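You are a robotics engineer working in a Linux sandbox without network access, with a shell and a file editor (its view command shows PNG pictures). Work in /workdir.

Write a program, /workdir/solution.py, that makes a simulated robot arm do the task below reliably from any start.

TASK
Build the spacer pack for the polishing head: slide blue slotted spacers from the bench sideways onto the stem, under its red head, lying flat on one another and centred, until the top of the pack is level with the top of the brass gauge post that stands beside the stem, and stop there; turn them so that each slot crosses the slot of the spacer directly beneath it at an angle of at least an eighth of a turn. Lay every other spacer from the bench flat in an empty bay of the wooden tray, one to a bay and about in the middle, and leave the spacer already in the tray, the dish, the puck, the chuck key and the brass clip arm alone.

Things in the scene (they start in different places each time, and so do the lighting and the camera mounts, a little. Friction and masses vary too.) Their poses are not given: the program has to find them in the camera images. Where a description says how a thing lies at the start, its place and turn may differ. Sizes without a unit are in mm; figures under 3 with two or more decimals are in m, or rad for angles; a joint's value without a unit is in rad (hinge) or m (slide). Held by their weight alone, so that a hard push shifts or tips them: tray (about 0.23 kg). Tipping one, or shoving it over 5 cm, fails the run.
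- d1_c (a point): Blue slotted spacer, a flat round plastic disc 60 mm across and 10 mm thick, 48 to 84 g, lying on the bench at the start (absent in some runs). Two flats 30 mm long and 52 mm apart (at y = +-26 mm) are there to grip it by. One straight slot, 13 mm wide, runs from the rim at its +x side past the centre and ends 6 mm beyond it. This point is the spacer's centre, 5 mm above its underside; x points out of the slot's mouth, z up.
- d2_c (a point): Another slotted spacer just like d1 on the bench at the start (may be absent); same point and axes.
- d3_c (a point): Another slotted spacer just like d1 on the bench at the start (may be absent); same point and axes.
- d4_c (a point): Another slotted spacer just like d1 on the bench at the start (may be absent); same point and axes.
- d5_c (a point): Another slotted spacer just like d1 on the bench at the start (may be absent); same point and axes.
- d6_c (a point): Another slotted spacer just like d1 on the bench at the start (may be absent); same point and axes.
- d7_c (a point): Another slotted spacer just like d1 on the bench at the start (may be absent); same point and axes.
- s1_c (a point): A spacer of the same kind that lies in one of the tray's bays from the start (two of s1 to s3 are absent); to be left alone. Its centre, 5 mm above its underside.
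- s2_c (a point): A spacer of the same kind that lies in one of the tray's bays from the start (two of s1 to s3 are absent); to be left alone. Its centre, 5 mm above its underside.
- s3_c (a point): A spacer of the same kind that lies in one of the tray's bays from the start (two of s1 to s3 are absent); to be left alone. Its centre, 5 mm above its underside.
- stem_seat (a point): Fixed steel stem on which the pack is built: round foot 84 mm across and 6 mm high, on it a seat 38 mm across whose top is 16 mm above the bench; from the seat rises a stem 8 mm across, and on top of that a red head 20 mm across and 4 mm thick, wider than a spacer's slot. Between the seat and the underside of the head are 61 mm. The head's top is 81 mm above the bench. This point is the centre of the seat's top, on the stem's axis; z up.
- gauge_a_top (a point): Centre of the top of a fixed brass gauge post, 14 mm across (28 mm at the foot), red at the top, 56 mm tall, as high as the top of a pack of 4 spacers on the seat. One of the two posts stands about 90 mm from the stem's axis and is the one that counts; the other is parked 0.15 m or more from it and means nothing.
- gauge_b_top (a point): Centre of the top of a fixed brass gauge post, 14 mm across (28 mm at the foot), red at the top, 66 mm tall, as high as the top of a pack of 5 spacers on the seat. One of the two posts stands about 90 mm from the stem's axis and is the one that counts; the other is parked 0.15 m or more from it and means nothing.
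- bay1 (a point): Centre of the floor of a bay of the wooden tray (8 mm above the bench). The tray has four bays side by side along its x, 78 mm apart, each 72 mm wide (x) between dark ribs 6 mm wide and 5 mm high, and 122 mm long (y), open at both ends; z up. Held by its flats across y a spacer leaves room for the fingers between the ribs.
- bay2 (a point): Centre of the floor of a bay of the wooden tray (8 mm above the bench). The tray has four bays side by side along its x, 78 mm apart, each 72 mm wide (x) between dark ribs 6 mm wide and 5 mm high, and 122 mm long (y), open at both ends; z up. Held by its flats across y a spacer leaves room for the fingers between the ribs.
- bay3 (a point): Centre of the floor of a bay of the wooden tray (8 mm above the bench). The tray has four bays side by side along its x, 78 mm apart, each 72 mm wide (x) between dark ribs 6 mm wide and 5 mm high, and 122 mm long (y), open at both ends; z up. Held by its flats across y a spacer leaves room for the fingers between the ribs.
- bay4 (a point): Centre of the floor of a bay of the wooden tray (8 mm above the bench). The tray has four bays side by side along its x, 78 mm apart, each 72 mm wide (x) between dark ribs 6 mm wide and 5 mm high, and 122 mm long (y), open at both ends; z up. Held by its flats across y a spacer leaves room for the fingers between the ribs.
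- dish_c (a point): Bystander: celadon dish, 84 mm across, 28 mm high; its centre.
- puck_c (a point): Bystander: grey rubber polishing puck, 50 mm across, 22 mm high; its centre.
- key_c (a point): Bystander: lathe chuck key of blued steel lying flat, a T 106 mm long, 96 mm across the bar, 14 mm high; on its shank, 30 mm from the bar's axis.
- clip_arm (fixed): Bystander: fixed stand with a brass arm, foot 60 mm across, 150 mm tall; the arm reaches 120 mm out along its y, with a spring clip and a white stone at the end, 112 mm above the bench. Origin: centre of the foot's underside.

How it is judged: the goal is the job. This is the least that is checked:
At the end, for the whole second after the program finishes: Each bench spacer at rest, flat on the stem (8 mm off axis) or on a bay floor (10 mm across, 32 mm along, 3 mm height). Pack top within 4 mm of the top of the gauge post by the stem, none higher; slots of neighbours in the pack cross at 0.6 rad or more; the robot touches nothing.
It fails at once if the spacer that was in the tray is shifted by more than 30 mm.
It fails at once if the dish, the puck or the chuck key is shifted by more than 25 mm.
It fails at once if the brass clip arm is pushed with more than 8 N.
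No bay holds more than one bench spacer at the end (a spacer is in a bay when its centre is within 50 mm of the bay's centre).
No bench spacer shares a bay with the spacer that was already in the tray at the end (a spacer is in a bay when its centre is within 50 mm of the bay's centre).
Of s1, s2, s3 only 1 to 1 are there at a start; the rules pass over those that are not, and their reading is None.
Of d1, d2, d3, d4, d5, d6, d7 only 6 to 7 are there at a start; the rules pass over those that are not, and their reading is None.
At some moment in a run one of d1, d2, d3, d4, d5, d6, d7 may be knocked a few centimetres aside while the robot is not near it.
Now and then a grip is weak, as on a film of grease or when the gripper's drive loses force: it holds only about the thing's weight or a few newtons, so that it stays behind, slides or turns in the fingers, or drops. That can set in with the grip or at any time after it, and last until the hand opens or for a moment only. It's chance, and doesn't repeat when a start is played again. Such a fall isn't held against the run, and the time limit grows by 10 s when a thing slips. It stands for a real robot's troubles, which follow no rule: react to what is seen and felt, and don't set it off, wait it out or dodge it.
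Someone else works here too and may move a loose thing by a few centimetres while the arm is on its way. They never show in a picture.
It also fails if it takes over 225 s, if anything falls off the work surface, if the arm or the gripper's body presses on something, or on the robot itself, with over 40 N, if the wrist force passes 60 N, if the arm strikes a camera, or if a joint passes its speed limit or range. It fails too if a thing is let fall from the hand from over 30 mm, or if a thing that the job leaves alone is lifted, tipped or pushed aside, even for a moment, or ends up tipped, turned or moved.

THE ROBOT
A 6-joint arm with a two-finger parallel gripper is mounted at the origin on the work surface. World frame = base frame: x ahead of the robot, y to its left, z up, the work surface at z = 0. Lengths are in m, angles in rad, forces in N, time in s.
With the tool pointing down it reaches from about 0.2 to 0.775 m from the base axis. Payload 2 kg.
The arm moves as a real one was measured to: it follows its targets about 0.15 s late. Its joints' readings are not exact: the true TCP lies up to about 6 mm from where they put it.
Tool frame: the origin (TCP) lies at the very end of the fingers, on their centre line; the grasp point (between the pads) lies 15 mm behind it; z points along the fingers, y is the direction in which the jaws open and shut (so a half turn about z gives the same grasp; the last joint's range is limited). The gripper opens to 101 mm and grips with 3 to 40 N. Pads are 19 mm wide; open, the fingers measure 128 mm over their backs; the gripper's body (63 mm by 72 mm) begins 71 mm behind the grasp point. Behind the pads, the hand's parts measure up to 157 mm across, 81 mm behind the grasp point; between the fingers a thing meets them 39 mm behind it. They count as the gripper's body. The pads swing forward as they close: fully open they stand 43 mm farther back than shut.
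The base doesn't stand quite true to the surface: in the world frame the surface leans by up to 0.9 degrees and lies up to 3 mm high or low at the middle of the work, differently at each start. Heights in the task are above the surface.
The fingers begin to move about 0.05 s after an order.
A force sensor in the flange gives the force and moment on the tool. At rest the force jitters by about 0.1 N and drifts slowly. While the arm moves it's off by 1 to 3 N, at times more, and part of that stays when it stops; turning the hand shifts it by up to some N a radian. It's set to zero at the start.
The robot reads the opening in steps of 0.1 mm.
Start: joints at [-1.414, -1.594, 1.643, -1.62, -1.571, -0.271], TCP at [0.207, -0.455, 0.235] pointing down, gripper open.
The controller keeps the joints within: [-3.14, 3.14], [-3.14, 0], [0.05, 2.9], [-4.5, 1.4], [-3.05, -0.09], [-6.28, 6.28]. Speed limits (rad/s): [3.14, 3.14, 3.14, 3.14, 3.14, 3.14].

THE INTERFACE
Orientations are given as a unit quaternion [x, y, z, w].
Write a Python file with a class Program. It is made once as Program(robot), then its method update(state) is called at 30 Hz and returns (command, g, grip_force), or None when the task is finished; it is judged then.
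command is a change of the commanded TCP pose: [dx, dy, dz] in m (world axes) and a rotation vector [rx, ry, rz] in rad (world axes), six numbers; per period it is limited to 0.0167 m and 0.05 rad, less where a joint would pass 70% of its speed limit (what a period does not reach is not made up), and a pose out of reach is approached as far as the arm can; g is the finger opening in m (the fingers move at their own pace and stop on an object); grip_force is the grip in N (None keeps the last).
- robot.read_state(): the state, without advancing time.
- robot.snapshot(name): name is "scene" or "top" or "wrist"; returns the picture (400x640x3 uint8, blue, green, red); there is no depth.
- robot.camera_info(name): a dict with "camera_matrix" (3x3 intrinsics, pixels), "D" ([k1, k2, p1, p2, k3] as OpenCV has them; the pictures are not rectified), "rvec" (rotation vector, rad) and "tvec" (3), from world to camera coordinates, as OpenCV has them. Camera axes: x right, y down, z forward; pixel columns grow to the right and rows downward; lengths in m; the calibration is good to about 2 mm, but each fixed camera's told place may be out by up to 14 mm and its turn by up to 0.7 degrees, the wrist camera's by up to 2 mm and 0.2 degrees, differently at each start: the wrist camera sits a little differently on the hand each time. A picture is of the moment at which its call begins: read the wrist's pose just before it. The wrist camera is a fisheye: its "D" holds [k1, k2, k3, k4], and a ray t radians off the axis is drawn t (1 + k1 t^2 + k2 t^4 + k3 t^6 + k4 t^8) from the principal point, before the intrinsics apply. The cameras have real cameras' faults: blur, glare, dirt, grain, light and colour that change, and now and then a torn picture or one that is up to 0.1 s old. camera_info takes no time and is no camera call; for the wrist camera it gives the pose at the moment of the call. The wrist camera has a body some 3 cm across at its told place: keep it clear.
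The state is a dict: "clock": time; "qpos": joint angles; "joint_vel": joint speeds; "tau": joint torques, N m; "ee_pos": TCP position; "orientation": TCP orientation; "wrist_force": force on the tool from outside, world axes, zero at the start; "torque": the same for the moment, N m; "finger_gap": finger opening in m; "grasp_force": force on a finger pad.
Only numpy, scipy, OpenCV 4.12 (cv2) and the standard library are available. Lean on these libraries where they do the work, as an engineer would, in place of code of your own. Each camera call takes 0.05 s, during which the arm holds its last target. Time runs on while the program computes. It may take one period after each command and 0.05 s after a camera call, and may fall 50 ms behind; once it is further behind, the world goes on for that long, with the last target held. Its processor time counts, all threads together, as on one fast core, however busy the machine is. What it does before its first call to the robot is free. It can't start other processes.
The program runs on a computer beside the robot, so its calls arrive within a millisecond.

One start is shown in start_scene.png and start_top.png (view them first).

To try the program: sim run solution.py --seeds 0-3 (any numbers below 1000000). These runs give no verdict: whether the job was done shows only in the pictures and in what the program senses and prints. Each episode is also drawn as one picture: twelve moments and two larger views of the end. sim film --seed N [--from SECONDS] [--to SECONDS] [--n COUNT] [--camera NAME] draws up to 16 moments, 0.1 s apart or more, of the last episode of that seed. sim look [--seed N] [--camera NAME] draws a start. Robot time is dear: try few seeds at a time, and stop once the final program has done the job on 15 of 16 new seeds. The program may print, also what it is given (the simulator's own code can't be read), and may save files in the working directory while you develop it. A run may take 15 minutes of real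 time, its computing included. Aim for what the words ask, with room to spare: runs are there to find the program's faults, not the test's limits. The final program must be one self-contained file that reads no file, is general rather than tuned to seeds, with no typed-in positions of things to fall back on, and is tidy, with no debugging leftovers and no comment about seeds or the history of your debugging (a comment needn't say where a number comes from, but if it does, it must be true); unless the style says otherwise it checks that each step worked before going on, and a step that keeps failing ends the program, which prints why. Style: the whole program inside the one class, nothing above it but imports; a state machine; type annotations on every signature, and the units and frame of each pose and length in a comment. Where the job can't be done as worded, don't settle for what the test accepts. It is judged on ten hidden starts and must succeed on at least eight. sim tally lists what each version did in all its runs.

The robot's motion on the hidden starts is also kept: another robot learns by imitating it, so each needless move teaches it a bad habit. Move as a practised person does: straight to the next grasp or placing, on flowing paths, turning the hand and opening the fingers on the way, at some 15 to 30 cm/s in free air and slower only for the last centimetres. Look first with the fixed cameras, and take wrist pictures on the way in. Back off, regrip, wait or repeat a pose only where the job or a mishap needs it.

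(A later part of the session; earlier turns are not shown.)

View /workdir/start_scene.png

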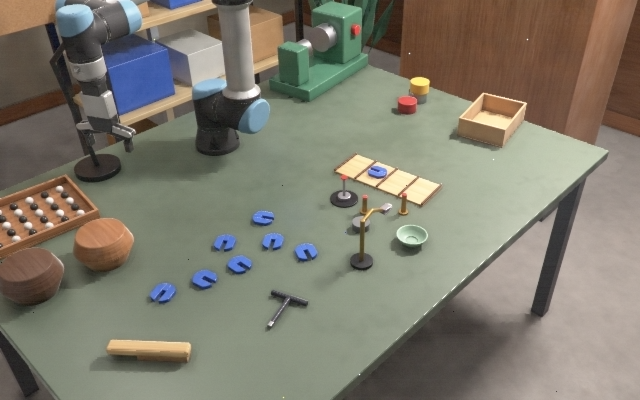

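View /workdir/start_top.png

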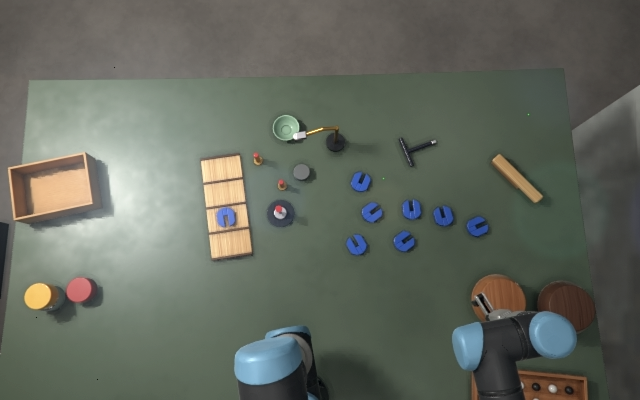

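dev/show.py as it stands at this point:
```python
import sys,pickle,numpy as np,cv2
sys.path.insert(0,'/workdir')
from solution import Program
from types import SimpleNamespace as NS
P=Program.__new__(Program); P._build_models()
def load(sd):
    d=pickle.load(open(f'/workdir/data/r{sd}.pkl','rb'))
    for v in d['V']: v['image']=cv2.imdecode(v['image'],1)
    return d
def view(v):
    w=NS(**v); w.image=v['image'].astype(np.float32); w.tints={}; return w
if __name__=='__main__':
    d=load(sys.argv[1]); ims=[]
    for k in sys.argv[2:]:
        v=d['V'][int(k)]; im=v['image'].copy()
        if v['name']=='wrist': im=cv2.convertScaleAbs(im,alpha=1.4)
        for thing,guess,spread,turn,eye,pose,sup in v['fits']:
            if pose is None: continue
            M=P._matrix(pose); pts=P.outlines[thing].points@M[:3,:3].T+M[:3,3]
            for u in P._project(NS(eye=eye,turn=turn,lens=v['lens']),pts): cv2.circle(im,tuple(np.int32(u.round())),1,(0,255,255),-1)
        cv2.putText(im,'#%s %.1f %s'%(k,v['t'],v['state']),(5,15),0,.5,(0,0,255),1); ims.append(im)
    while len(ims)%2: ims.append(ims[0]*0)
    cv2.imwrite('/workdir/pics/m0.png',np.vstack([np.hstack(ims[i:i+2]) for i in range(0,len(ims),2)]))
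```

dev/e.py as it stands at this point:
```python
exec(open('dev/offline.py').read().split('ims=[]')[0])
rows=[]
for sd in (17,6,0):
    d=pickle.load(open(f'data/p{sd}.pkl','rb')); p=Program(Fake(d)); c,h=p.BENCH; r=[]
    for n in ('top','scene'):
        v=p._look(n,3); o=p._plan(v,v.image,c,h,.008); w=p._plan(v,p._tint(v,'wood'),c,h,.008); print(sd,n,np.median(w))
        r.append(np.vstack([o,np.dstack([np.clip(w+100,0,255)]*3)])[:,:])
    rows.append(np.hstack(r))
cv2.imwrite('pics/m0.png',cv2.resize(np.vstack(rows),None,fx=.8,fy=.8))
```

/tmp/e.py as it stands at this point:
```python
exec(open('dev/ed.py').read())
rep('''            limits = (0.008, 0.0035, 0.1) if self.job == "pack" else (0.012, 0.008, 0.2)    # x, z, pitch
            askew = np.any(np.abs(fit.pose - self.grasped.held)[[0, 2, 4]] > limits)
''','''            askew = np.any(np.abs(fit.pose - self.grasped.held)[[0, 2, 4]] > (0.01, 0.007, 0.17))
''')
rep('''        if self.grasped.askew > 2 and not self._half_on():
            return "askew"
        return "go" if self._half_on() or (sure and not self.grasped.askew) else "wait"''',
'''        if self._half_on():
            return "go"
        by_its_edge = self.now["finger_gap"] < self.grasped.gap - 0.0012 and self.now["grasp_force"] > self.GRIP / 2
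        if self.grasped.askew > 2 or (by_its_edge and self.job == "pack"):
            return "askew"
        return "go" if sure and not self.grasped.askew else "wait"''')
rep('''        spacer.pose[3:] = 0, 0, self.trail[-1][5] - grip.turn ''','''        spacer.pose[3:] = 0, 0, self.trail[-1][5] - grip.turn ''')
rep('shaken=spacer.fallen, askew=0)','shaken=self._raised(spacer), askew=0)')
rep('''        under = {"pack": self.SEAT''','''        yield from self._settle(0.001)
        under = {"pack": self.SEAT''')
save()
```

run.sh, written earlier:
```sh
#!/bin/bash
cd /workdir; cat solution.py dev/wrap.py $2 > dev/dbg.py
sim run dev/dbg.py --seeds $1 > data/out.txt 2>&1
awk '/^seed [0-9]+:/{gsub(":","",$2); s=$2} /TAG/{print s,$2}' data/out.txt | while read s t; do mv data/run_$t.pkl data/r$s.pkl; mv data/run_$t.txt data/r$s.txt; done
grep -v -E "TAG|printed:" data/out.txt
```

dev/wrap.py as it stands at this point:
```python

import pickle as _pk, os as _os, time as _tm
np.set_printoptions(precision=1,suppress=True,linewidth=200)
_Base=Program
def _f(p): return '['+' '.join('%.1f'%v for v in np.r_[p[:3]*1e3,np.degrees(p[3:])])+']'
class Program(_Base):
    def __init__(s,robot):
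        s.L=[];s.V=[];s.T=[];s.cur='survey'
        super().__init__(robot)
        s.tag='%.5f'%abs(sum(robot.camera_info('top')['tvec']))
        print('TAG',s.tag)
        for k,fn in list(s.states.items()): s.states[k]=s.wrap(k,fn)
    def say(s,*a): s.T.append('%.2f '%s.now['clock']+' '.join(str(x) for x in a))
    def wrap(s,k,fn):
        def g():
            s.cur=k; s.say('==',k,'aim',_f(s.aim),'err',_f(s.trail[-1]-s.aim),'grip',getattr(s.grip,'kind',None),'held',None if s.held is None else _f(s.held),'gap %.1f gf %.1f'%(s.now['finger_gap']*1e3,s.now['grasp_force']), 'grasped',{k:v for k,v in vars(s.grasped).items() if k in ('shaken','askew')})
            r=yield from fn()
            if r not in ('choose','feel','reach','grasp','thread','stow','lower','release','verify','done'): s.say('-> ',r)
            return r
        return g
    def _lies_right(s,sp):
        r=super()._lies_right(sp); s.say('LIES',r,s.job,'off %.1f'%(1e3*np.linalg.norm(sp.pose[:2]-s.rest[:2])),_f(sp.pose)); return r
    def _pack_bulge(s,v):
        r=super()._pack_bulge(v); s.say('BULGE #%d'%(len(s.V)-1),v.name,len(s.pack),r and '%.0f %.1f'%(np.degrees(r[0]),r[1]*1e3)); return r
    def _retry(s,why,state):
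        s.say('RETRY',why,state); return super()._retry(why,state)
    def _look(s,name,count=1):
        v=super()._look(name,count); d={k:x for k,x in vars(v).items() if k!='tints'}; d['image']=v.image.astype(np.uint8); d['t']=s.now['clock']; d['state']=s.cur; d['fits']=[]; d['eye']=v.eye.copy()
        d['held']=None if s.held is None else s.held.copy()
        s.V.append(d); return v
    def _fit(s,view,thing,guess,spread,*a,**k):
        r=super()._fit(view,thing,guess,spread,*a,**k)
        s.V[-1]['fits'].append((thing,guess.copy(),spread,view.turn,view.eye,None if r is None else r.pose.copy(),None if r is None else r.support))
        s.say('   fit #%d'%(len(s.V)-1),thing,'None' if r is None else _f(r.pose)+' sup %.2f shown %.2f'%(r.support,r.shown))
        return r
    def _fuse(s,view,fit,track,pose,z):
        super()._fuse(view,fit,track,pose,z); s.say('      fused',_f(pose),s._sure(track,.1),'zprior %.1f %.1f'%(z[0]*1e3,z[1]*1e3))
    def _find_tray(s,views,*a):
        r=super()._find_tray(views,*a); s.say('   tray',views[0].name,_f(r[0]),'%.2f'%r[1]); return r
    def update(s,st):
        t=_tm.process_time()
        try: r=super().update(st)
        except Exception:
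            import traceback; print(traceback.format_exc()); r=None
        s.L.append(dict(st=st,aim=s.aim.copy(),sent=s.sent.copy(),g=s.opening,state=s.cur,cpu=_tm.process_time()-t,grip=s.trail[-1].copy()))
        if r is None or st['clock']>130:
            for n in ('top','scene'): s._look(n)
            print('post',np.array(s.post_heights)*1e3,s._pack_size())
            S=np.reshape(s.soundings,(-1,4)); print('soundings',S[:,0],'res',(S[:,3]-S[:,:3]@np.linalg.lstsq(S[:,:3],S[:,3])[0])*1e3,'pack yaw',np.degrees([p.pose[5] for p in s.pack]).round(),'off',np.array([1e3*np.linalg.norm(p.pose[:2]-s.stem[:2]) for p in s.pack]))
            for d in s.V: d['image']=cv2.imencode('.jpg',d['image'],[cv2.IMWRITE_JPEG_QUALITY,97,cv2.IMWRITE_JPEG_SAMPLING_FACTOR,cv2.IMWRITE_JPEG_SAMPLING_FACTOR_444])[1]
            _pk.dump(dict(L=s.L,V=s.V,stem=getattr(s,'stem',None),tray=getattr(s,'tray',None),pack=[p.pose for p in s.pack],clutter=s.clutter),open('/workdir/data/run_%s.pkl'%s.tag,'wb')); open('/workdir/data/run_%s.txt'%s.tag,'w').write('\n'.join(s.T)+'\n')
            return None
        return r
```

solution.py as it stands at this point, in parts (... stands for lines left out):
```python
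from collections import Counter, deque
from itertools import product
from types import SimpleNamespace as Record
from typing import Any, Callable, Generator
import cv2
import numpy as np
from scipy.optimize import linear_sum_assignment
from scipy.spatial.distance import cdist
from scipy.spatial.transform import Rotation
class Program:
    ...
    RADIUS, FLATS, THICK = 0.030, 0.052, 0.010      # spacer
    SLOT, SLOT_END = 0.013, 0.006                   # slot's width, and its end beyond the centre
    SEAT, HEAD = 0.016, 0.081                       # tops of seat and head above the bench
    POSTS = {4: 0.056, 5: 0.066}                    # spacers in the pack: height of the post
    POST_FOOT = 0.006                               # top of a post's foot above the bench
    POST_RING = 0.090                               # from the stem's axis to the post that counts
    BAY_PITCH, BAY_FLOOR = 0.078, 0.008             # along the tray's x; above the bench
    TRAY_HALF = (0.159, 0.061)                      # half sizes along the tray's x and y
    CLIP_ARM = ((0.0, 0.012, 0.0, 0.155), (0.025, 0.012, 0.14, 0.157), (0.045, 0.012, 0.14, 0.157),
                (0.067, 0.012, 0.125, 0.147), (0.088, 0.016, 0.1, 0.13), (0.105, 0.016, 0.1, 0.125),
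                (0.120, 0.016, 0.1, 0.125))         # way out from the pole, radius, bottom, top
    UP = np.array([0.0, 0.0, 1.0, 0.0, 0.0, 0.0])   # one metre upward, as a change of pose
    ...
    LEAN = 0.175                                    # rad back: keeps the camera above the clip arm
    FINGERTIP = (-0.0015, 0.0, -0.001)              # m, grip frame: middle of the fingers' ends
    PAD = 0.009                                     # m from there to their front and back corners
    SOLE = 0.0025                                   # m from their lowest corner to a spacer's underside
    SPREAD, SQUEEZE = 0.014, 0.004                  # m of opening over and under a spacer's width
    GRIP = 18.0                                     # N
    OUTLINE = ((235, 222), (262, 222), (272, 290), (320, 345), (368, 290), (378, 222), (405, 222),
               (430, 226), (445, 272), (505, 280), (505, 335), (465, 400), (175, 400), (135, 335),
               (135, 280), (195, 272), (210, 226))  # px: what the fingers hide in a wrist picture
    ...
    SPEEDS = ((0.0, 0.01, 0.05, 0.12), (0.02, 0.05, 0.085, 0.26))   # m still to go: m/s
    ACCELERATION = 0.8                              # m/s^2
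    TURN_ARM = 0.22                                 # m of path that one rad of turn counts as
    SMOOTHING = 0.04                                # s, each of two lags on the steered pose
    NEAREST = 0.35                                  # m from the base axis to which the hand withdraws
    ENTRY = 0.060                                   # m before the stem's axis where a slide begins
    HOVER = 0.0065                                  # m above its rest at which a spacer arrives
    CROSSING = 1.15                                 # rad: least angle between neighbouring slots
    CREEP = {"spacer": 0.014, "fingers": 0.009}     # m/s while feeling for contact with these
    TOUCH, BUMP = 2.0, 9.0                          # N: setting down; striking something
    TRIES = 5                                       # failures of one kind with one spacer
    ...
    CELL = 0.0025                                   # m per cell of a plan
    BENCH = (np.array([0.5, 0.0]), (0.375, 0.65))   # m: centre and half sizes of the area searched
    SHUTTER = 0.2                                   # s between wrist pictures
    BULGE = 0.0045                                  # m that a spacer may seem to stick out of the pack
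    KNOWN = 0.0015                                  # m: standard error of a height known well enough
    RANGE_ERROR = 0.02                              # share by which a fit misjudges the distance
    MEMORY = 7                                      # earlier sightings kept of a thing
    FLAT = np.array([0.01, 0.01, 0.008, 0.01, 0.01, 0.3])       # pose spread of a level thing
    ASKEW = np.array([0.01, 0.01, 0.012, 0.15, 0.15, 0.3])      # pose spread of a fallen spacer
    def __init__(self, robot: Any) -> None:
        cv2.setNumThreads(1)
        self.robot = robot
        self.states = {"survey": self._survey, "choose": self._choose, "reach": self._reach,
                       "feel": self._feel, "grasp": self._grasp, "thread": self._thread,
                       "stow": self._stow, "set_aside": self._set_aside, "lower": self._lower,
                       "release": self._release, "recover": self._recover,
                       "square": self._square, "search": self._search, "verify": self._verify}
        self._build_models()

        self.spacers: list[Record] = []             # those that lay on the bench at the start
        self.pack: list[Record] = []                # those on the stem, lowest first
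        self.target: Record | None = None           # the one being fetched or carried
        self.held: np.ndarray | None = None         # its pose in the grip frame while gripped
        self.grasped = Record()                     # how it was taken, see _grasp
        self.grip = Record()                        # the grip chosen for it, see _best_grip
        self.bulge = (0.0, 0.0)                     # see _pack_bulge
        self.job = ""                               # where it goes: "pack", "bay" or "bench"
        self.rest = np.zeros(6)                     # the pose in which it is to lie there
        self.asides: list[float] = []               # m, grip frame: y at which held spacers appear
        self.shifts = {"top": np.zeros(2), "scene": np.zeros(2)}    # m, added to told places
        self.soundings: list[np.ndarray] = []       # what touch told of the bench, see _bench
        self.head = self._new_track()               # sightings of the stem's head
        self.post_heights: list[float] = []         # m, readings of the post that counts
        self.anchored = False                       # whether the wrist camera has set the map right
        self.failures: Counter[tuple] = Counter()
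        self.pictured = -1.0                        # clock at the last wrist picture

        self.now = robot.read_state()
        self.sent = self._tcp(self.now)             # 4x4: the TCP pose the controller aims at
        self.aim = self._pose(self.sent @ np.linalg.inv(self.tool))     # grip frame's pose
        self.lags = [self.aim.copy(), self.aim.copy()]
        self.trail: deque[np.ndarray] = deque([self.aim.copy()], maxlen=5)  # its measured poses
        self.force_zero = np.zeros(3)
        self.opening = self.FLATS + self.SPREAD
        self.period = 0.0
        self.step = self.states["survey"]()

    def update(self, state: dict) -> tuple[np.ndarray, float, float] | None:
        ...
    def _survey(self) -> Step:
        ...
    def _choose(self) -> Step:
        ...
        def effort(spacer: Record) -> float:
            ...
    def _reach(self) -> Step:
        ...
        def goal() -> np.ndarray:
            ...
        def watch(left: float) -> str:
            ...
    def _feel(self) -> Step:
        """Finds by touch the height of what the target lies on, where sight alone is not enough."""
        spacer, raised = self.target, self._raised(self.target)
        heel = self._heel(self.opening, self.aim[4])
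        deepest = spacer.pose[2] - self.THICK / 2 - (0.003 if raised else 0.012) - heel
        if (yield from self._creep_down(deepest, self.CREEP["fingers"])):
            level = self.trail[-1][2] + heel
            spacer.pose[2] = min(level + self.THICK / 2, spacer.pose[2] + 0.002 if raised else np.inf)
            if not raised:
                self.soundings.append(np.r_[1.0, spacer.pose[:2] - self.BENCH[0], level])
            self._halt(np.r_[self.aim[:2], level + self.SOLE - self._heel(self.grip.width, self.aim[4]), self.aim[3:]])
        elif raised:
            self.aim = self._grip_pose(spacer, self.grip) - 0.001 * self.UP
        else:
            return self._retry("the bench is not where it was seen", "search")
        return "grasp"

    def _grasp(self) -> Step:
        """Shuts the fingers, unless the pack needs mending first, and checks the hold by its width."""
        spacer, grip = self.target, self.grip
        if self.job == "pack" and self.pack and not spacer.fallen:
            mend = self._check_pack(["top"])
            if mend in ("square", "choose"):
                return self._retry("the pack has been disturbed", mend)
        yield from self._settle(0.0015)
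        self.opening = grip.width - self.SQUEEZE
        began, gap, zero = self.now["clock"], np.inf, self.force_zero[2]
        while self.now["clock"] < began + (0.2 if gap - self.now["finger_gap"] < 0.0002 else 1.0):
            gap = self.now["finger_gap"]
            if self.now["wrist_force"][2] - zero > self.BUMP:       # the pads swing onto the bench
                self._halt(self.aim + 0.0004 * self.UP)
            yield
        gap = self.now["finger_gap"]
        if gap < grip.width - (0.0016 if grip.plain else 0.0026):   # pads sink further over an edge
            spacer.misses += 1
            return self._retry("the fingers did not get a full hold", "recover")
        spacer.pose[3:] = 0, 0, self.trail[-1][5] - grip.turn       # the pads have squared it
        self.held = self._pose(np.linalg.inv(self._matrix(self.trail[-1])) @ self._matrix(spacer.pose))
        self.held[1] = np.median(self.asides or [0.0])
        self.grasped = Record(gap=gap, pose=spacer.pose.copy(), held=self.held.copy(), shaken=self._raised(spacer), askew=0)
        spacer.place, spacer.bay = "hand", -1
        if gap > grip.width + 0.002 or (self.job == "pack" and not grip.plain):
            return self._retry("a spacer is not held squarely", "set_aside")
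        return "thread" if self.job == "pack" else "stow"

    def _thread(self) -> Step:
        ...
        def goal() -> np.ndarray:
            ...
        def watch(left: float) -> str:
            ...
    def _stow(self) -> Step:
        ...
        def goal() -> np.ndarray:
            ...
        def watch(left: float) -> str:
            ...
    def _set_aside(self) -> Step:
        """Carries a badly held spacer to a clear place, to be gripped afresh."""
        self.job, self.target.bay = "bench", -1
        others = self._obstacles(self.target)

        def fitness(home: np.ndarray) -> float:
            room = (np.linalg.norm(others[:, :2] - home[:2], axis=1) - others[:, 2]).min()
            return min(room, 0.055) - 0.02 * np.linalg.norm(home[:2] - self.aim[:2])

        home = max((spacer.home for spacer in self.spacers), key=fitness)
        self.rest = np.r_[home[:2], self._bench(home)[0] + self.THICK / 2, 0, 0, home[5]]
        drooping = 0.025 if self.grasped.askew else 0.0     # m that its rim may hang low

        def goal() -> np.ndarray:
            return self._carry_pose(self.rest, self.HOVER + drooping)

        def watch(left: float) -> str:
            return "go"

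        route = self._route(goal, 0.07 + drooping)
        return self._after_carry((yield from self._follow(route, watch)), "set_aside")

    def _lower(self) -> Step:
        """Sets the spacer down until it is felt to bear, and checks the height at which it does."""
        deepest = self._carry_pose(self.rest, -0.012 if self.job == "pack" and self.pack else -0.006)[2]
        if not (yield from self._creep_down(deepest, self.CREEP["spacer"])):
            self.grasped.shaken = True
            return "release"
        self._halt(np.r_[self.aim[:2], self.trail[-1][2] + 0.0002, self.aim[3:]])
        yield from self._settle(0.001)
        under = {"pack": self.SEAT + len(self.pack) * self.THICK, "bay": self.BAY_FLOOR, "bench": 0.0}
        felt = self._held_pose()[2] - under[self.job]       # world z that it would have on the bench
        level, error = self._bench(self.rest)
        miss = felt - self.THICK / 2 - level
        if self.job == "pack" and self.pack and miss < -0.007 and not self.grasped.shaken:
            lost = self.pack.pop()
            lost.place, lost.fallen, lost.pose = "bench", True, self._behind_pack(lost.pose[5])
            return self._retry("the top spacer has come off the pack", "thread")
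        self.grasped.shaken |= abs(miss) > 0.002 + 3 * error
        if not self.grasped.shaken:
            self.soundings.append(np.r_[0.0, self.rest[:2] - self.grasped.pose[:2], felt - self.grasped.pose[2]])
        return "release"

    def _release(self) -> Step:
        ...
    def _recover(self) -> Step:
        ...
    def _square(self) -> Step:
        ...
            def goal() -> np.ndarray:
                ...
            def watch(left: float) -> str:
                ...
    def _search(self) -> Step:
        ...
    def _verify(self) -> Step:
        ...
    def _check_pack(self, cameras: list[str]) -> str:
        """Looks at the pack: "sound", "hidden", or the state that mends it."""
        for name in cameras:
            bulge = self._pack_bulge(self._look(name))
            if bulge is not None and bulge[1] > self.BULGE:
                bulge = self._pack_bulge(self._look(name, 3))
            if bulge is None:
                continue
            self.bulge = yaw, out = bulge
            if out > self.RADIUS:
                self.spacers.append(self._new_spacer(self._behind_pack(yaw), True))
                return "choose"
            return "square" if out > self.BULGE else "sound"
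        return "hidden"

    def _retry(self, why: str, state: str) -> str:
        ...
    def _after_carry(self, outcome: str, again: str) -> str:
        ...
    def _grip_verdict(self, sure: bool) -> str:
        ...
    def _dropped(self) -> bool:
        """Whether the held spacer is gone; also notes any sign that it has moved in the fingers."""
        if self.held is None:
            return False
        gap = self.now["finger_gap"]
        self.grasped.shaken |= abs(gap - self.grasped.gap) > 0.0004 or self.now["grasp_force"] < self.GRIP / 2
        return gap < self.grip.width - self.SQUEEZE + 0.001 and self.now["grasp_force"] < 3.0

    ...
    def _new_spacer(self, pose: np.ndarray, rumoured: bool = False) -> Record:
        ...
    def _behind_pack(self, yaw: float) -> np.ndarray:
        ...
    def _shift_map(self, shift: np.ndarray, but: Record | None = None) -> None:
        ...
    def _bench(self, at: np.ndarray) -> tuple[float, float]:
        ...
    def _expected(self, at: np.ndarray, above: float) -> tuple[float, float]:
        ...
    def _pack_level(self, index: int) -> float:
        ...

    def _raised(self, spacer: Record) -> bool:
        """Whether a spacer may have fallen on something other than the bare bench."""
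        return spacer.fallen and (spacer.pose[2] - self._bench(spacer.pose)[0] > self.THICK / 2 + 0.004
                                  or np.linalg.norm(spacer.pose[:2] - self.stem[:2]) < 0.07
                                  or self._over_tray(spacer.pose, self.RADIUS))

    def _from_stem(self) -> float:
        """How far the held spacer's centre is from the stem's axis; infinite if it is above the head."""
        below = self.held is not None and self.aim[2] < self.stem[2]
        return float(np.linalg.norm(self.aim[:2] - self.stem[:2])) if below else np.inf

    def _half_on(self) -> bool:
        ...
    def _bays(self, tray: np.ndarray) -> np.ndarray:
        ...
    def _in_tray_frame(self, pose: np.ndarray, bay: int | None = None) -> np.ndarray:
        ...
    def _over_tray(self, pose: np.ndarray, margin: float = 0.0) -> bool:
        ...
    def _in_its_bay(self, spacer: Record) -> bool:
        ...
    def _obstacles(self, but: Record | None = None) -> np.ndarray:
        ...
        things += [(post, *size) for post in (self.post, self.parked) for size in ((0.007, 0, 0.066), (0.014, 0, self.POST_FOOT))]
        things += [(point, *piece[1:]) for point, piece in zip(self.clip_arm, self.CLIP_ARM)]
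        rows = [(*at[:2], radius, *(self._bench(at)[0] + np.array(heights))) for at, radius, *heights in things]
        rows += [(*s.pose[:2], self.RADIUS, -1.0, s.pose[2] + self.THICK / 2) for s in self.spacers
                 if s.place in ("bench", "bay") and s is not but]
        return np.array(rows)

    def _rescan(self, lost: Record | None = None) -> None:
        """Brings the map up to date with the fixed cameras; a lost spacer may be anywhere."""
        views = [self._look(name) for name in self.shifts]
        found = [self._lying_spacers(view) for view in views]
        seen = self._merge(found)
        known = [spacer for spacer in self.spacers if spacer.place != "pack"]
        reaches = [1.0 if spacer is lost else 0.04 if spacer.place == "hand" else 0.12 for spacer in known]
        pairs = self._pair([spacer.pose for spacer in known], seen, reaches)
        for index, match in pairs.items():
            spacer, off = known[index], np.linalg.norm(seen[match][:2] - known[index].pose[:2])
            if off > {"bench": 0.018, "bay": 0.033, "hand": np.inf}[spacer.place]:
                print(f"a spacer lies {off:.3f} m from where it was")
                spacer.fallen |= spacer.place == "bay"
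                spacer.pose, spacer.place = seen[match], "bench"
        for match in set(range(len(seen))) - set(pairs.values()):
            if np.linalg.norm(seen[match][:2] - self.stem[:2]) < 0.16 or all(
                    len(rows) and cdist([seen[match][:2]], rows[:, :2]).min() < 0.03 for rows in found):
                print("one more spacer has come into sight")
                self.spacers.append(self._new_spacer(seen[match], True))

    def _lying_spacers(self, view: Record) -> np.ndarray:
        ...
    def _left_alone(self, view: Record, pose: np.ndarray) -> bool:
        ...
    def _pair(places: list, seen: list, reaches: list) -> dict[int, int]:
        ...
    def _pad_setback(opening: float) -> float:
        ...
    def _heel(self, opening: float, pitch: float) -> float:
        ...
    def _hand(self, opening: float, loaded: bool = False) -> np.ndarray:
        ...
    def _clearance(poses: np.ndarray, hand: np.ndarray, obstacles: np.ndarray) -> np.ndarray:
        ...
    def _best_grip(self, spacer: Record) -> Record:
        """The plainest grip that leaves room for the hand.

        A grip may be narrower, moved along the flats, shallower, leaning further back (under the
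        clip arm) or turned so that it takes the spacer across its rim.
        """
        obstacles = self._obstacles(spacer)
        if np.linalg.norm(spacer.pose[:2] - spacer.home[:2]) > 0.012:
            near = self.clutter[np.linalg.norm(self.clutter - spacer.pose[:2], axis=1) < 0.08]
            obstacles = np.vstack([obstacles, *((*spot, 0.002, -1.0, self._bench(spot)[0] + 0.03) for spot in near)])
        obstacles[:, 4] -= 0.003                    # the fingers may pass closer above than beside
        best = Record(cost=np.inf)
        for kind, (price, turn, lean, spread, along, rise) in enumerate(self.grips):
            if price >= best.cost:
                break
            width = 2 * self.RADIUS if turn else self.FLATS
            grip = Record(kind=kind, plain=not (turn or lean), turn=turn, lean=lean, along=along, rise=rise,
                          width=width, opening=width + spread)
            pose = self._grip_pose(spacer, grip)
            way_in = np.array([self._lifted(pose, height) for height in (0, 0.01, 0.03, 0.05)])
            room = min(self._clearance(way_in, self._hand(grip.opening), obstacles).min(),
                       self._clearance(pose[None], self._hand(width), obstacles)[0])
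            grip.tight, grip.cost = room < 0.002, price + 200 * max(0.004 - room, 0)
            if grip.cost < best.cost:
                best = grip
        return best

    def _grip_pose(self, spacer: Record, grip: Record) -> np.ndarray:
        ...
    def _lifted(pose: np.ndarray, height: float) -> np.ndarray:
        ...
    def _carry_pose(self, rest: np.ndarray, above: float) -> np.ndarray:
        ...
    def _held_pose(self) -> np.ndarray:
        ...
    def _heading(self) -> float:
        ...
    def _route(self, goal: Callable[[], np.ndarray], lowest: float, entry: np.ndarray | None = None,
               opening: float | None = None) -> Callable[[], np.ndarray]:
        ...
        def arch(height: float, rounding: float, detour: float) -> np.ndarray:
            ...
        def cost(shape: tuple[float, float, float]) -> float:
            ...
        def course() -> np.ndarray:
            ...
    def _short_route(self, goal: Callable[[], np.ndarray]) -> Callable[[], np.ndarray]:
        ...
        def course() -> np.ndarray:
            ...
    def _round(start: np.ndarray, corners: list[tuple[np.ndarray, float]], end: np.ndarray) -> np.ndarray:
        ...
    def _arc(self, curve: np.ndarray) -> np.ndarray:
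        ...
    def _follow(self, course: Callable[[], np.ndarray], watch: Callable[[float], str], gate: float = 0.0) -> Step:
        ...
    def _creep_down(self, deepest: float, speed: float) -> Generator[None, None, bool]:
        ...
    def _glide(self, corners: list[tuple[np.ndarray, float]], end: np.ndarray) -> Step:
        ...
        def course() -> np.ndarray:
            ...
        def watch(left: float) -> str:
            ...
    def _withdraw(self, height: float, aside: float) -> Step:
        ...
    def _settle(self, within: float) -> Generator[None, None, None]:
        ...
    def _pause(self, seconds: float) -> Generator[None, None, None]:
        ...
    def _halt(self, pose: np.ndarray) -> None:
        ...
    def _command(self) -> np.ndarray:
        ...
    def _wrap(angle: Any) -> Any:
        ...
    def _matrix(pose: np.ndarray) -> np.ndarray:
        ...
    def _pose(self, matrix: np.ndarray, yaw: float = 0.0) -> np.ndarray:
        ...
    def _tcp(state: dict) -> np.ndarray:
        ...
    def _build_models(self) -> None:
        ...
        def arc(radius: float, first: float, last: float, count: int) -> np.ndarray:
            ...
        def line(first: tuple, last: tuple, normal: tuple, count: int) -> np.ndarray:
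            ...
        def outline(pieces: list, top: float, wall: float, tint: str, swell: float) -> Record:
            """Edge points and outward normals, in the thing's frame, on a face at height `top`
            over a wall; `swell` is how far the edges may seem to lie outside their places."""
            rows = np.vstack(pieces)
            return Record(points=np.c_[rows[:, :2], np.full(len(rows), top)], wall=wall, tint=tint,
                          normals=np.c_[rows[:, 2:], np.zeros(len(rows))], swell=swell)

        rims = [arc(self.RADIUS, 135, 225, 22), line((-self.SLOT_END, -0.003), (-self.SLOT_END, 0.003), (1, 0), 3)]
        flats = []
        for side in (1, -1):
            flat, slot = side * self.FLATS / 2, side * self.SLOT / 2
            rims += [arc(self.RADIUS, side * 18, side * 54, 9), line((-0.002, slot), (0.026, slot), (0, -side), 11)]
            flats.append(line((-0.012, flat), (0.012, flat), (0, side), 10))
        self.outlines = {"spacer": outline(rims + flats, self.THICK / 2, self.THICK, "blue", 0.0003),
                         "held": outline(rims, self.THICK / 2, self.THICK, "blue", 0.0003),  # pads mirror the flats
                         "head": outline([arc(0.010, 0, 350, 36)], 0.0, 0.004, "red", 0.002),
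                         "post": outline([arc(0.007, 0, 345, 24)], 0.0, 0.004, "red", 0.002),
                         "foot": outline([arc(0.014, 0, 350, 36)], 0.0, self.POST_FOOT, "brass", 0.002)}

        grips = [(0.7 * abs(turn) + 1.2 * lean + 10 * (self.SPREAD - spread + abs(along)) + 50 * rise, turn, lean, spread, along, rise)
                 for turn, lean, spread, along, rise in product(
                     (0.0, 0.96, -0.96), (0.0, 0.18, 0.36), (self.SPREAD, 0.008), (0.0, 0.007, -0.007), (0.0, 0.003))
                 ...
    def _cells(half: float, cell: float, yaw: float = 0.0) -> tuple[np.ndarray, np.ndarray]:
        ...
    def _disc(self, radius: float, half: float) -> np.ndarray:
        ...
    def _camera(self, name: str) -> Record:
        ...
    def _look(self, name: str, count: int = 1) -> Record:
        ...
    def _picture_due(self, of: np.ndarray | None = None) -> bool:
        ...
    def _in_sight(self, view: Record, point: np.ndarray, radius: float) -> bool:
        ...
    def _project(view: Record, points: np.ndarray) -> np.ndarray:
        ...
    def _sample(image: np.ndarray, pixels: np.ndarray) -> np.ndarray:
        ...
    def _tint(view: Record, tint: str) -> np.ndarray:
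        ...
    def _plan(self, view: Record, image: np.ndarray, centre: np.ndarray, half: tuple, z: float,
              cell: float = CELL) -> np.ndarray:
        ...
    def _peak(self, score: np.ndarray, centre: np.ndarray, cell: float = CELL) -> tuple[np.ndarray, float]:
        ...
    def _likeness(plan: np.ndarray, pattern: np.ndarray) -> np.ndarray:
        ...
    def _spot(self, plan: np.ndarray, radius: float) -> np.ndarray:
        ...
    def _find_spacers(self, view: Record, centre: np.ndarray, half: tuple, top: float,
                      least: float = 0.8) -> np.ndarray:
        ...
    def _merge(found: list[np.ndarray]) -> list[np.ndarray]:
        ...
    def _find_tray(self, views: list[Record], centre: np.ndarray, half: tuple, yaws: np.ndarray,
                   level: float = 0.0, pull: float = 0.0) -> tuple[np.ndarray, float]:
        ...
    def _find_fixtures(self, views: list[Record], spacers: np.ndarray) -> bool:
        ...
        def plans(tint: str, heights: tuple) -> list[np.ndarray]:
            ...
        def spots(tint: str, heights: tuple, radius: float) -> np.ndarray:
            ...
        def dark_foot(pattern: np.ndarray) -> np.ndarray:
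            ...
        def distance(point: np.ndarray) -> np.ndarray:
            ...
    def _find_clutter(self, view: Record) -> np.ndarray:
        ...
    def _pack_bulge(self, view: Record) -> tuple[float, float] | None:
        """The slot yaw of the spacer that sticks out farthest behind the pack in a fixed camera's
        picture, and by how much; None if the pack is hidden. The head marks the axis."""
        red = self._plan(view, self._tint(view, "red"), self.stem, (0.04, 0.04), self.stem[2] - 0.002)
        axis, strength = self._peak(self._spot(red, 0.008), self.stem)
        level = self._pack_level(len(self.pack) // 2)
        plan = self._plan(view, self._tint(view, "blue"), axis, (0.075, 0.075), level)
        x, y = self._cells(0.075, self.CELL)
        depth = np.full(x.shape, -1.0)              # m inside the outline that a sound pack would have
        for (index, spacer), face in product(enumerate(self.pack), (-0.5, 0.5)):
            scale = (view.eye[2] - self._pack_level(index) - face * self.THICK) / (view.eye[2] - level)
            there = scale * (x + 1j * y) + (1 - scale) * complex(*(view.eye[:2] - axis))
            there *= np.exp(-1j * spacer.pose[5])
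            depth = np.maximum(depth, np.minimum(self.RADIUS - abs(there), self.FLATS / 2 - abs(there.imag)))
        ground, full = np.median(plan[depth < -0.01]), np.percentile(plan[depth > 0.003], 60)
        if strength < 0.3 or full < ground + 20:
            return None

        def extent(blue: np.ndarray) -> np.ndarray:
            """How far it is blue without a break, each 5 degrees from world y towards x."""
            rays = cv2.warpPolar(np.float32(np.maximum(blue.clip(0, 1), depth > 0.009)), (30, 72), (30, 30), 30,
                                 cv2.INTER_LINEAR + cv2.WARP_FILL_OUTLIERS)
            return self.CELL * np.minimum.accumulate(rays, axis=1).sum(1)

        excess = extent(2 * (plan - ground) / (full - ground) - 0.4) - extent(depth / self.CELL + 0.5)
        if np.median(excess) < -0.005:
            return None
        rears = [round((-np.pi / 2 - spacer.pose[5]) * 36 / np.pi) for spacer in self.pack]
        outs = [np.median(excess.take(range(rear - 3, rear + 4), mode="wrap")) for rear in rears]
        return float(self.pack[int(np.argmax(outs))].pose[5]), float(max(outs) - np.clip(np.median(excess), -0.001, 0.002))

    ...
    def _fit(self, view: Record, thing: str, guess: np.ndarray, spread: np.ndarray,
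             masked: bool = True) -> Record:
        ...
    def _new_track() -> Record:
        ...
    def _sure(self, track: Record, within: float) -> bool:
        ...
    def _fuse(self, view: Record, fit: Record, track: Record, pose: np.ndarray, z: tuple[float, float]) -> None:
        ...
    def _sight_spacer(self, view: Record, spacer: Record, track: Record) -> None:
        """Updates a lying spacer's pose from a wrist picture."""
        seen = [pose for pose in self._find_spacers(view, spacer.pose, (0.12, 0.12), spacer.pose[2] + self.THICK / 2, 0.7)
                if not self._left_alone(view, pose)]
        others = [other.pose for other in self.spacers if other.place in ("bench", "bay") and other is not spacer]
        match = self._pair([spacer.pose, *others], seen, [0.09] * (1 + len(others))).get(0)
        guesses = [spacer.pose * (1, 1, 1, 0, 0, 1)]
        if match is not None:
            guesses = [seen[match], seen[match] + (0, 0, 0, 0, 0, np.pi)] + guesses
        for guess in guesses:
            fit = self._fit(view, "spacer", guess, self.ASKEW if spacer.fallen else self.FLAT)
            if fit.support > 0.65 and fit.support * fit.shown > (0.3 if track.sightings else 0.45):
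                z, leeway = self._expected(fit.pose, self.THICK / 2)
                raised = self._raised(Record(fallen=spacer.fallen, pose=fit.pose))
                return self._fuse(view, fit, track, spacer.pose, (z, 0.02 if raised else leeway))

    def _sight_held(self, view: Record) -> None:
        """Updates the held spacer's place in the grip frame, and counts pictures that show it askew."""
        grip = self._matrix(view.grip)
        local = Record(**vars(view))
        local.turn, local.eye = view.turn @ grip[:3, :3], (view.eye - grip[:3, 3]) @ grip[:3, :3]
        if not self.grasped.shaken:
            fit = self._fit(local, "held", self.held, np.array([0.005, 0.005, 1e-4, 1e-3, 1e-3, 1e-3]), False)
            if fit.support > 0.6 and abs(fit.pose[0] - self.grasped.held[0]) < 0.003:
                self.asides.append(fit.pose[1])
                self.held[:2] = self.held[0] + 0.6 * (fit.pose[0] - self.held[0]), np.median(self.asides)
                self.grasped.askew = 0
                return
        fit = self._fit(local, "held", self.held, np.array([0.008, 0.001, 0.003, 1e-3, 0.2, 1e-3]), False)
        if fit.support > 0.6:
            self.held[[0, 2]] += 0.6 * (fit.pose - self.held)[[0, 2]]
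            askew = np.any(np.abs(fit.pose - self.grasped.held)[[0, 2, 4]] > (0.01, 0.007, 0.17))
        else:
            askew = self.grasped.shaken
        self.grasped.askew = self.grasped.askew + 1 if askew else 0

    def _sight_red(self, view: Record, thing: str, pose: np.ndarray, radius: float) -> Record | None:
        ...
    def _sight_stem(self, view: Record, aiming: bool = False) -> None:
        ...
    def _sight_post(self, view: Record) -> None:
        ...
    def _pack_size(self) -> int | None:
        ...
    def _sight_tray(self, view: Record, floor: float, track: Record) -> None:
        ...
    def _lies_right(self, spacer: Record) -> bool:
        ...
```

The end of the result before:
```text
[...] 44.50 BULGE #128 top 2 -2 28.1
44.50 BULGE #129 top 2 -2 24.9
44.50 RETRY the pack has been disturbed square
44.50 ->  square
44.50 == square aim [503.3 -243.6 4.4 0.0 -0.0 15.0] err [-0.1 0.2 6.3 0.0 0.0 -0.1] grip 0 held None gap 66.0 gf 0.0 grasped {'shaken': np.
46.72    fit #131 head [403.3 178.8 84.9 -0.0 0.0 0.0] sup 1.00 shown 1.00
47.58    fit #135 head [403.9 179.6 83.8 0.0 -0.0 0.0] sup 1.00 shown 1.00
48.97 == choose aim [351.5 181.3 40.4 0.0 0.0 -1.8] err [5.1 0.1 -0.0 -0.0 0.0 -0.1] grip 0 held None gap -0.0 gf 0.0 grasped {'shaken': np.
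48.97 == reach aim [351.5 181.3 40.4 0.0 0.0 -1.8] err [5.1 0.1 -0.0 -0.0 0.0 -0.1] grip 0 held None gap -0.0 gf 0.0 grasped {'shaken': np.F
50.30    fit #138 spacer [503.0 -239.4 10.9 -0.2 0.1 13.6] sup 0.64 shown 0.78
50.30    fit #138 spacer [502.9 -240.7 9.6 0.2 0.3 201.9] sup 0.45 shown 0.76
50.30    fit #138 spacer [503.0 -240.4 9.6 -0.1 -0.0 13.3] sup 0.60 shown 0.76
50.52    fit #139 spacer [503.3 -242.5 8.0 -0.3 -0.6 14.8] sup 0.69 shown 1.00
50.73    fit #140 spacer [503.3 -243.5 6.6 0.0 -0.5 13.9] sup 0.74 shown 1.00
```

```bash
cd /workdir && python3 dev/show.py 2 26 32 50 102 110 135 && cp pics/m0.png pics/m1.png; sim film --seed 2 --from 46.5 --to 49.5 --n 8 --camera wrist
```

View /workdir/pics/m1.png

```text
picture: /workdir/pics/part_3_2.png
```

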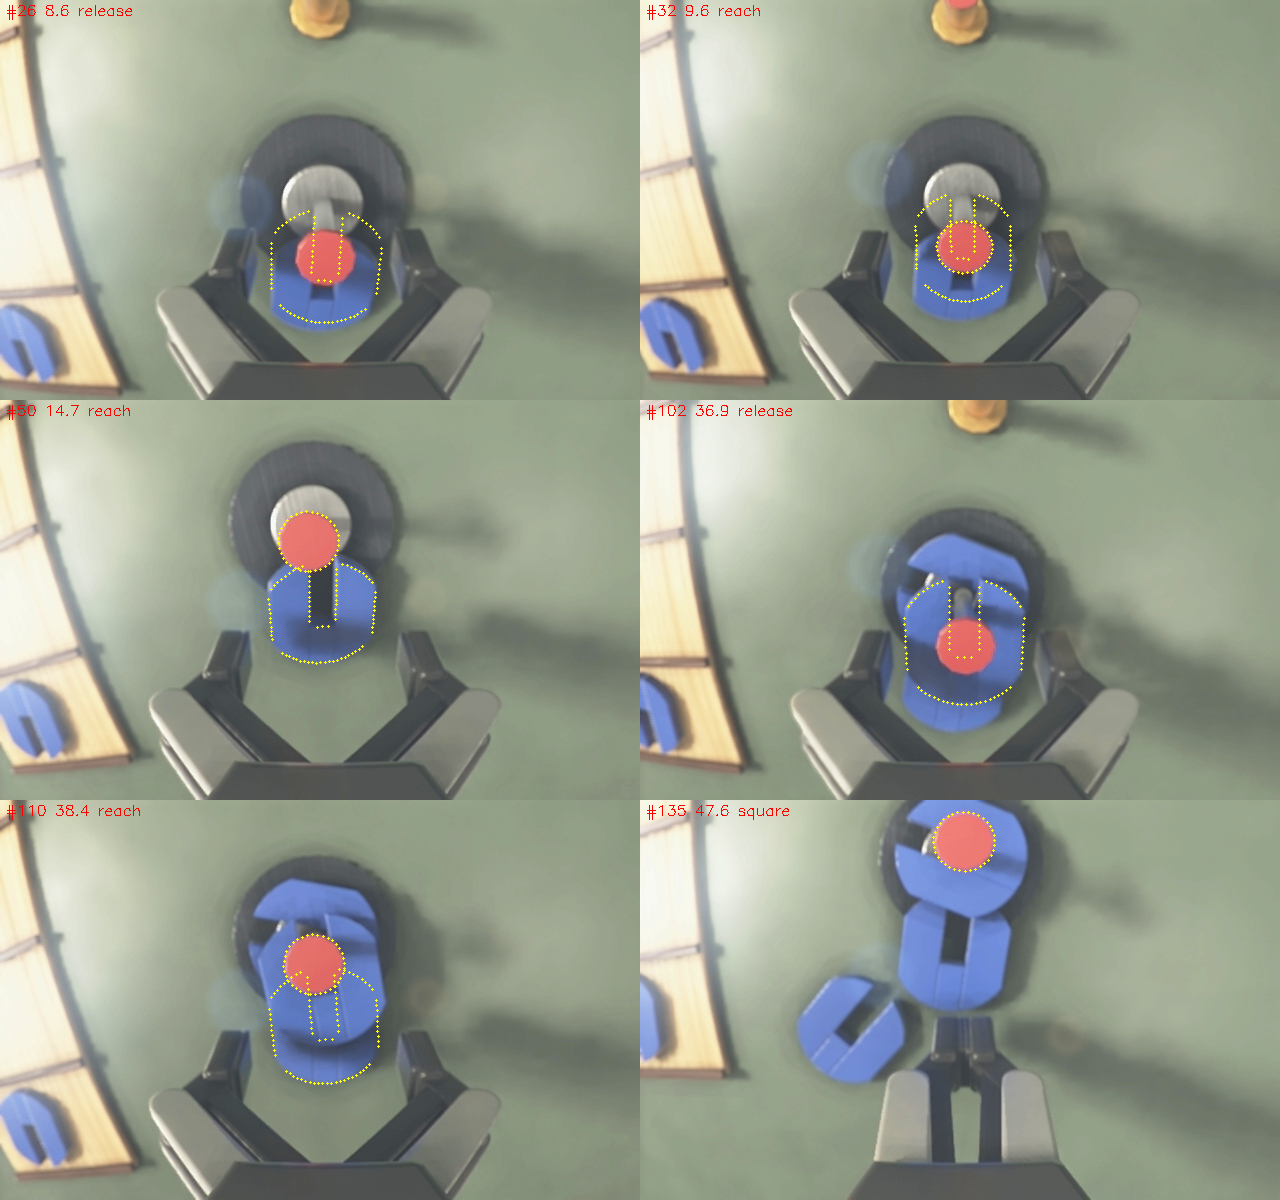

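```bash
cd /workdir && cat > /tmp/e.py <<'EOF'
exec(open('dev/ed.py').read())
rep('''                       "stow": self._stow, "set_aside": self._set_aside, "lower": self._lower,
                       "release": self._release, "recover": self._recover,
''','''                       "stow": self._stow, "set_aside": self._set_aside, "drag": self._drag,
                       "lower": self._lower, "release": self._release, "recover": self._recover,
''')
# feel
rep('''        deepest = spacer.pose[2] - self.THICK / 2 - (0.003 if raised else 0.012) - heel
''','''        deepest = spacer.pose[2] - self.THICK / 2 - (0.003 + self._dip(spacer) if raised else 0.012) - heel
''')
rep('''            self.aim = self._grip_pose(spacer, self.grip) - 0.001 * self.UP
''','''            self.aim = self._grip_pose(spacer, self.grip) - (0.001 + self._dip(spacer)) * self.UP
''')
# grasp
rep('''        if self.job == "pack" and self.pack and not spacer.fallen:
''','''        if self.job == "pack" and self.pack and not any(s.fallen for s in self.spacers):
''')
between('''        if gap < grip.width - (0.0016 if''','''        if gap > grip.width + 0.002''','''        if self._empty():
            spacer.misses += 1
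            return self._retry("the fingers caught nothing", "recover")
        leaning = self._dip(spacer) > (0.0025 if self.job == "pack" else 0.006)
        shallow = gap < grip.width - (0.0016 if grip.plain else 0.0026)     # pads sink further over an edge
        spacer.pose[3:] = 0, 0, self.trail[-1][5] - grip.turn               # the pads have squared it
        self.held = self._pose(np.linalg.inv(self._matrix(self.trail[-1])) @ self._matrix(spacer.pose))
        self.held[1] = np.median(self.asides or [0.0])
        self.grasped = Record(gap=gap, pose=spacer.pose.copy(), held=self.held.copy(),
                              shaken=self._raised(spacer), askew=0)
        spacer.place, spacer.bay = "hand", -1
        if leaning or shallow:
            spacer.misses += shallow
            return self._retry("a spacer leans" if leaning else "the fingers did not get a full hold", "drag")
''')
rep('''        return gap < self.grip.width - self.SQUEEZE + 0.001 and self.now["grasp_force"] < 3.0
''','''        return self._empty()

    def _empty(self) -> bool:
        """Whether the fingers have shut as far as they were told without meeting anything."""
        return self.now["finger_gap"] < self.grip.width - self.SQUEEZE + 0.001 and self.now["grasp_force"] < 3.0
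''')
rep('''    def _lower(self) -> Step:''','''    def _drag(self) -> Step:
        """Draws a leaning or poorly held spacer, barely lifted, to where it can lie flat and free."""
        here = self.target.pose[:2]
        moves = np.array([far * np.array([np.cos(bearing), np.sin(bearing)])
                          for far in np.arange(0, 0.14, 0.015) for bearing in np.arange(24) * np.pi / 12])
        rooms = np.array([self._room(here + share * moves) for share in np.linspace(0.2, 1, 5)])
        cost = np.linalg.norm(moves, axis=1) * (1 + 100 * np.maximum(self.RADIUS - rooms, 0).mean(0))
        move = moves[np.argmin(cost + 20 * np.maximum(0.046 - rooms[-1], 0))]
        lifted = self.aim + (0.008 if self._over_tray(here, self.RADIUS) else 0.002) * self.UP
        yield from self._glide([(lifted, 0.002)], lifted + np.r_[move, 0, 0, 0, 0])
        ground = self._bench(self.aim)[0]
        if (yield from self._creep_down(ground + self.SOLE - self._heel(self.FLATS, self.aim[4]), self.CREEP["fingers"])):
            self._halt(self.trail[-1] + 0.0003 * self.UP)
        self.target.pose = np.r_[self._held_pose()[:2], ground + self.THICK / 2, 0, 0, self.target.pose[5]]
        return "recover"

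    def _lower(self) -> Step:''')
between('''        others = self._obstacles(self.target)

        def fitness''','''        self.rest = np.r_[home[:2], self._bench(home)''','''        homes = np.array([spacer.home for spacer in self.spacers])
        ways = np.linalg.norm(homes[:, :2] - self.aim[:2], axis=1)
        home = homes[np.argmax(np.minimum(self._room(homes[:, :2]), 0.05) - 0.02 * ways)]
''')
rep('''    def _rescan(self''','''    def _room(self, places: np.ndarray) -> np.ndarray:
        """How far each [x, y] is from the nearest thing but the target, or from the end of the arm's reach."""
        things = self._obstacles(self.target)
        things = np.vstack([things[things[:, 3] < 0.05, :3], np.c_[self.clutter, np.zeros(len(self.clutter))]])
        tray = [(self._in_tray_frame(place) - self.TRAY_HALF).max() for place in places]
        reach = 0.28 - abs(np.linalg.norm(places, axis=1) - 0.5)
        return np.min([(cdist(places, things[:, :2]) - things[:, 2]).min(1), tray, reach], axis=0)

    def _rescan(self''')
rep('''    def _from_stem(self)''','''    def _dip(self, spacer: Record) -> float:
        """How far the rim of a leaning spacer dips below its centre."""
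        return self.RADIUS * float(np.sin(np.hypot(*spacer.pose[3:5]))) if spacer.fallen else 0.0

    def _from_stem(self)''')
rep('''        return spacer.fallen and (spacer.pose[2] - self._bench(spacer.pose)[0] > self.THICK / 2 + 0.004
''','''        return spacer.fallen and (spacer.pose[2] - self._bench(spacer.pose)[0] > self.THICK / 2 + 0.004
                                  or self._dip(spacer) > 0.0025
''')
rep('''                          width=width, opening=width + spread)
            pose = self._grip_pose(spacer, grip)
''','''                          width=width, opening=width + spread + (0.01 if dip > 0.006 else 0.0))
            pose = self._grip_pose(spacer, grip) - dip * self.UP
''')
rep('''        obstacles = self._obstacles(spacer)
        if np.linalg.norm(spacer.pose''','''        obstacles, dip = self._obstacles(spacer), self._dip(spacer)
        if np.linalg.norm(spacer.pose''')
rep('(0.0, 0.007, -0.007), (0.0, 0.003))','(0.0, 0.007, -0.007, -0.013), (0.0, 0.003))')
rep('''            if out > self.RADIUS:
''','''            if out > 0.022:                         # too far out to stay on
''')
# sighting
between('''        guesses = [spacer.pose * (1, 1, 1, 0, 0, 1)]''','''    def _sight_held(''','''        guesses = [spacer.pose * (1, 1, 1, spacer.fallen, spacer.fallen, 1)]
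        if match is not None:
            guesses = [seen[match], seen[match] + (0, 0, 0, 0, 0, np.pi)] + guesses
        from_stem = np.linalg.norm(spacer.pose[:2] - self.stem[:2])
        for guess in guesses:
            fit = self._fit(view, "spacer", guess, self.ASKEW if spacer.fallen else self.FLAT)
            least = 0.56 if from_stem < 0.025 else 0.65         # blue edges do not show against the pack
            if fit.support > least and fit.support * fit.shown > (0.3 if track.sightings else 0.42):
                z, leeway = self._expected(fit.pose, self.THICK / 2)
                raised = self._raised(Record(fallen=spacer.fallen, pose=fit.pose))
                return self._fuse(view, fit, track, spacer.pose, (z, 0.02 if raised else leeway))
        if spacer.fallen and from_stem < 0.09 and not self._sure(track, 0.5):
            self._sight_leaning(view, spacer, track, others)

    def _sight_leaning(self, view: Record, spacer: Record, track: Record, others: list[np.ndarray]) -> None:
        """Places a spacer that leans on the pack or the seat roughly, by the blue that shows beside them."""
        level, half = self._bench(self.stem)[0] + 0.012, (0.11, 0.11)
        blue, unhidden = (self._plan(view, image, self.stem, half, level) for image in (self._tint(view, "blue"), self.unhidden))
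        beside = (blue > np.median(blue) + max(0.4 * (blue.max() - np.median(blue)), 15)) & (unhidden > 0.5)
        beside &= self._pack_outline(view, self.stem[:2], half[0], level) < -0.004
        x, y = self._cells(half[0], self.CELL)
        for other in others:
            beside &= np.hypot(self.stem[0] + x - other[0], self.stem[1] + y - other[1]) > self.RADIUS + 0.005
        count, labels, stats, _ = cv2.connectedComponentsWithStats(cv2.morphologyEx(np.uint8(beside), cv2.MORPH_OPEN, np.ones((3, 3))))
        if count < 2 or stats[1:, cv2.CC_STAT_AREA].max() * self.CELL ** 2 < 0.0004:
            return
        cells = (x + 1j * y)[labels == 1 + stats[1:, cv2.CC_STAT_AREA].argmax()]
        far = np.percentile(abs(cells), 98)
        outward = np.exp(1j * np.angle(cells[abs(cells) > far - 0.03].mean()))
        if far > 0.056 and abs(cells).min() < 0.05:
            place = outward * max(far - 0.025, 0.042)
            pose = np.r_[self.stem[:2] + (place.real, place.imag), level + 0.008, 0, -0.5, np.angle(-outward)]
            rough = Record(pose=pose, covariance=np.diag([0.002, 0.002, 0.002, 0.05, 0.05, 0.1]) ** 2)
            self._fuse(view, rough, track, spacer.pose, (pose[2], 0.02))

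''')
between('''        x, y = self._cells(0.075, self.CELL)
        depth = np.full''','''        ground, full = np.median''','''        depth = self._pack_outline(view, axis, 0.075, level)
''')
rep('''    def _pack_bulge(''','''    def _pack_outline(self, view: Record, axis: np.ndarray, half: float, z: float) -> np.ndarray:
        """A plan at world z about the axis [x, y]: how deep each cell lies in a sound pack's picture."""
        x, y = self._cells(half, self.CELL)
        depth = np.full(x.shape, -1.0)
        for (index, spacer), face in product(enumerate(self.pack), (-0.5, 0.5)):
            scale = (view.eye[2] - self._pack_level(index) - face * self.THICK) / (view.eye[2] - z)
            there = scale * (x + 1j * y) + (1 - scale) * complex(*(view.eye[:2] - axis))
            there *= np.exp(-1j * spacer.pose[5])
            depth = np.maximum(depth, np.minimum(self.RADIUS - abs(there), self.FLATS / 2 - abs(there.imag)))
        return depth

    def _pack_bulge(''')
save()
EOF
python3 /tmp/e.py
echo "[('drop',0,0.045),('drop',1,0.05),('drop',2,0.042),('drop',3,0.055)]" > dev/inj.txt; sed -i 's/st\[.clock.\]>130/st["clock"]>170/' dev/wrap.py; dev/run.sh 3 dev/inj.py
```

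```text
seed 3: ran (44.03 s, 0.47 s of it while the program computed)
  peaks (forces smoothed over 0.04 s; joint_speed as a share of its limit): {'wrist_N': 16.21, 'joint_speed': 0.4}; upsets: ['d1 was moved 25 mm at 2.6 s', 'd7 knocked at 27.6 s']
    INJECT ('drop', 0, 0.045) 7.9917
    a spacer lies 0.022 m from where it was
    8.5 s: a spacer did not come to lie right
    8.9 s: the spacer has moved
    16.0 s: a spacer leans
    INJECT ('drop', 1, 0.05) 26.8417
    one more spacer has come into sight
    27.4 s: a spacer did not come to lie right
    a spacer lies 0.060 m from where it was
    a spacer lies 0.035 m from where it was
    33.9 s: a spacer leans
    a spacer lies 0.024 m from where it was
    Traceback (most recent call last):
      File "/workdir/dev/dbg.py", line 1531, in update
        try: r=super().update(st)
               ~~~~~~~~~~~~~~^^^^
      File "/workdir/dev/dbg.py", line 122, in update
        next(self.step)
        ~~~~^^^^^^^^^^^
      File "/workdir/dev/dbg.py", line 1506, in g
        r=yield from fn()
          ^^^^^^^^^^^^^^^
      File "/workdir/dev/dbg.py", line 217, in _reach
        self.spacers.remove(spacer)
        ~~~~~~~~~~~~~~~~~~~^^^^^^^^
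    ValueError: The truth value of an array with more than one element is ambiguous. Use a.any() or a.all()
    
    post [55.6 55.5 55.5 55.1 55.3 55.4 55.6 55.4 55.7 55.6 55.3 54.9 55.  55.1 55.5] 4
    soundings [1. 1. 0. 0.] res [ 0.  -0.   0.   0.1] pack yaw [30. 99.] off [3.1 1. ]
seed 3 drawn, picture: /workdir/pics/film_46_3.png
1 run
```

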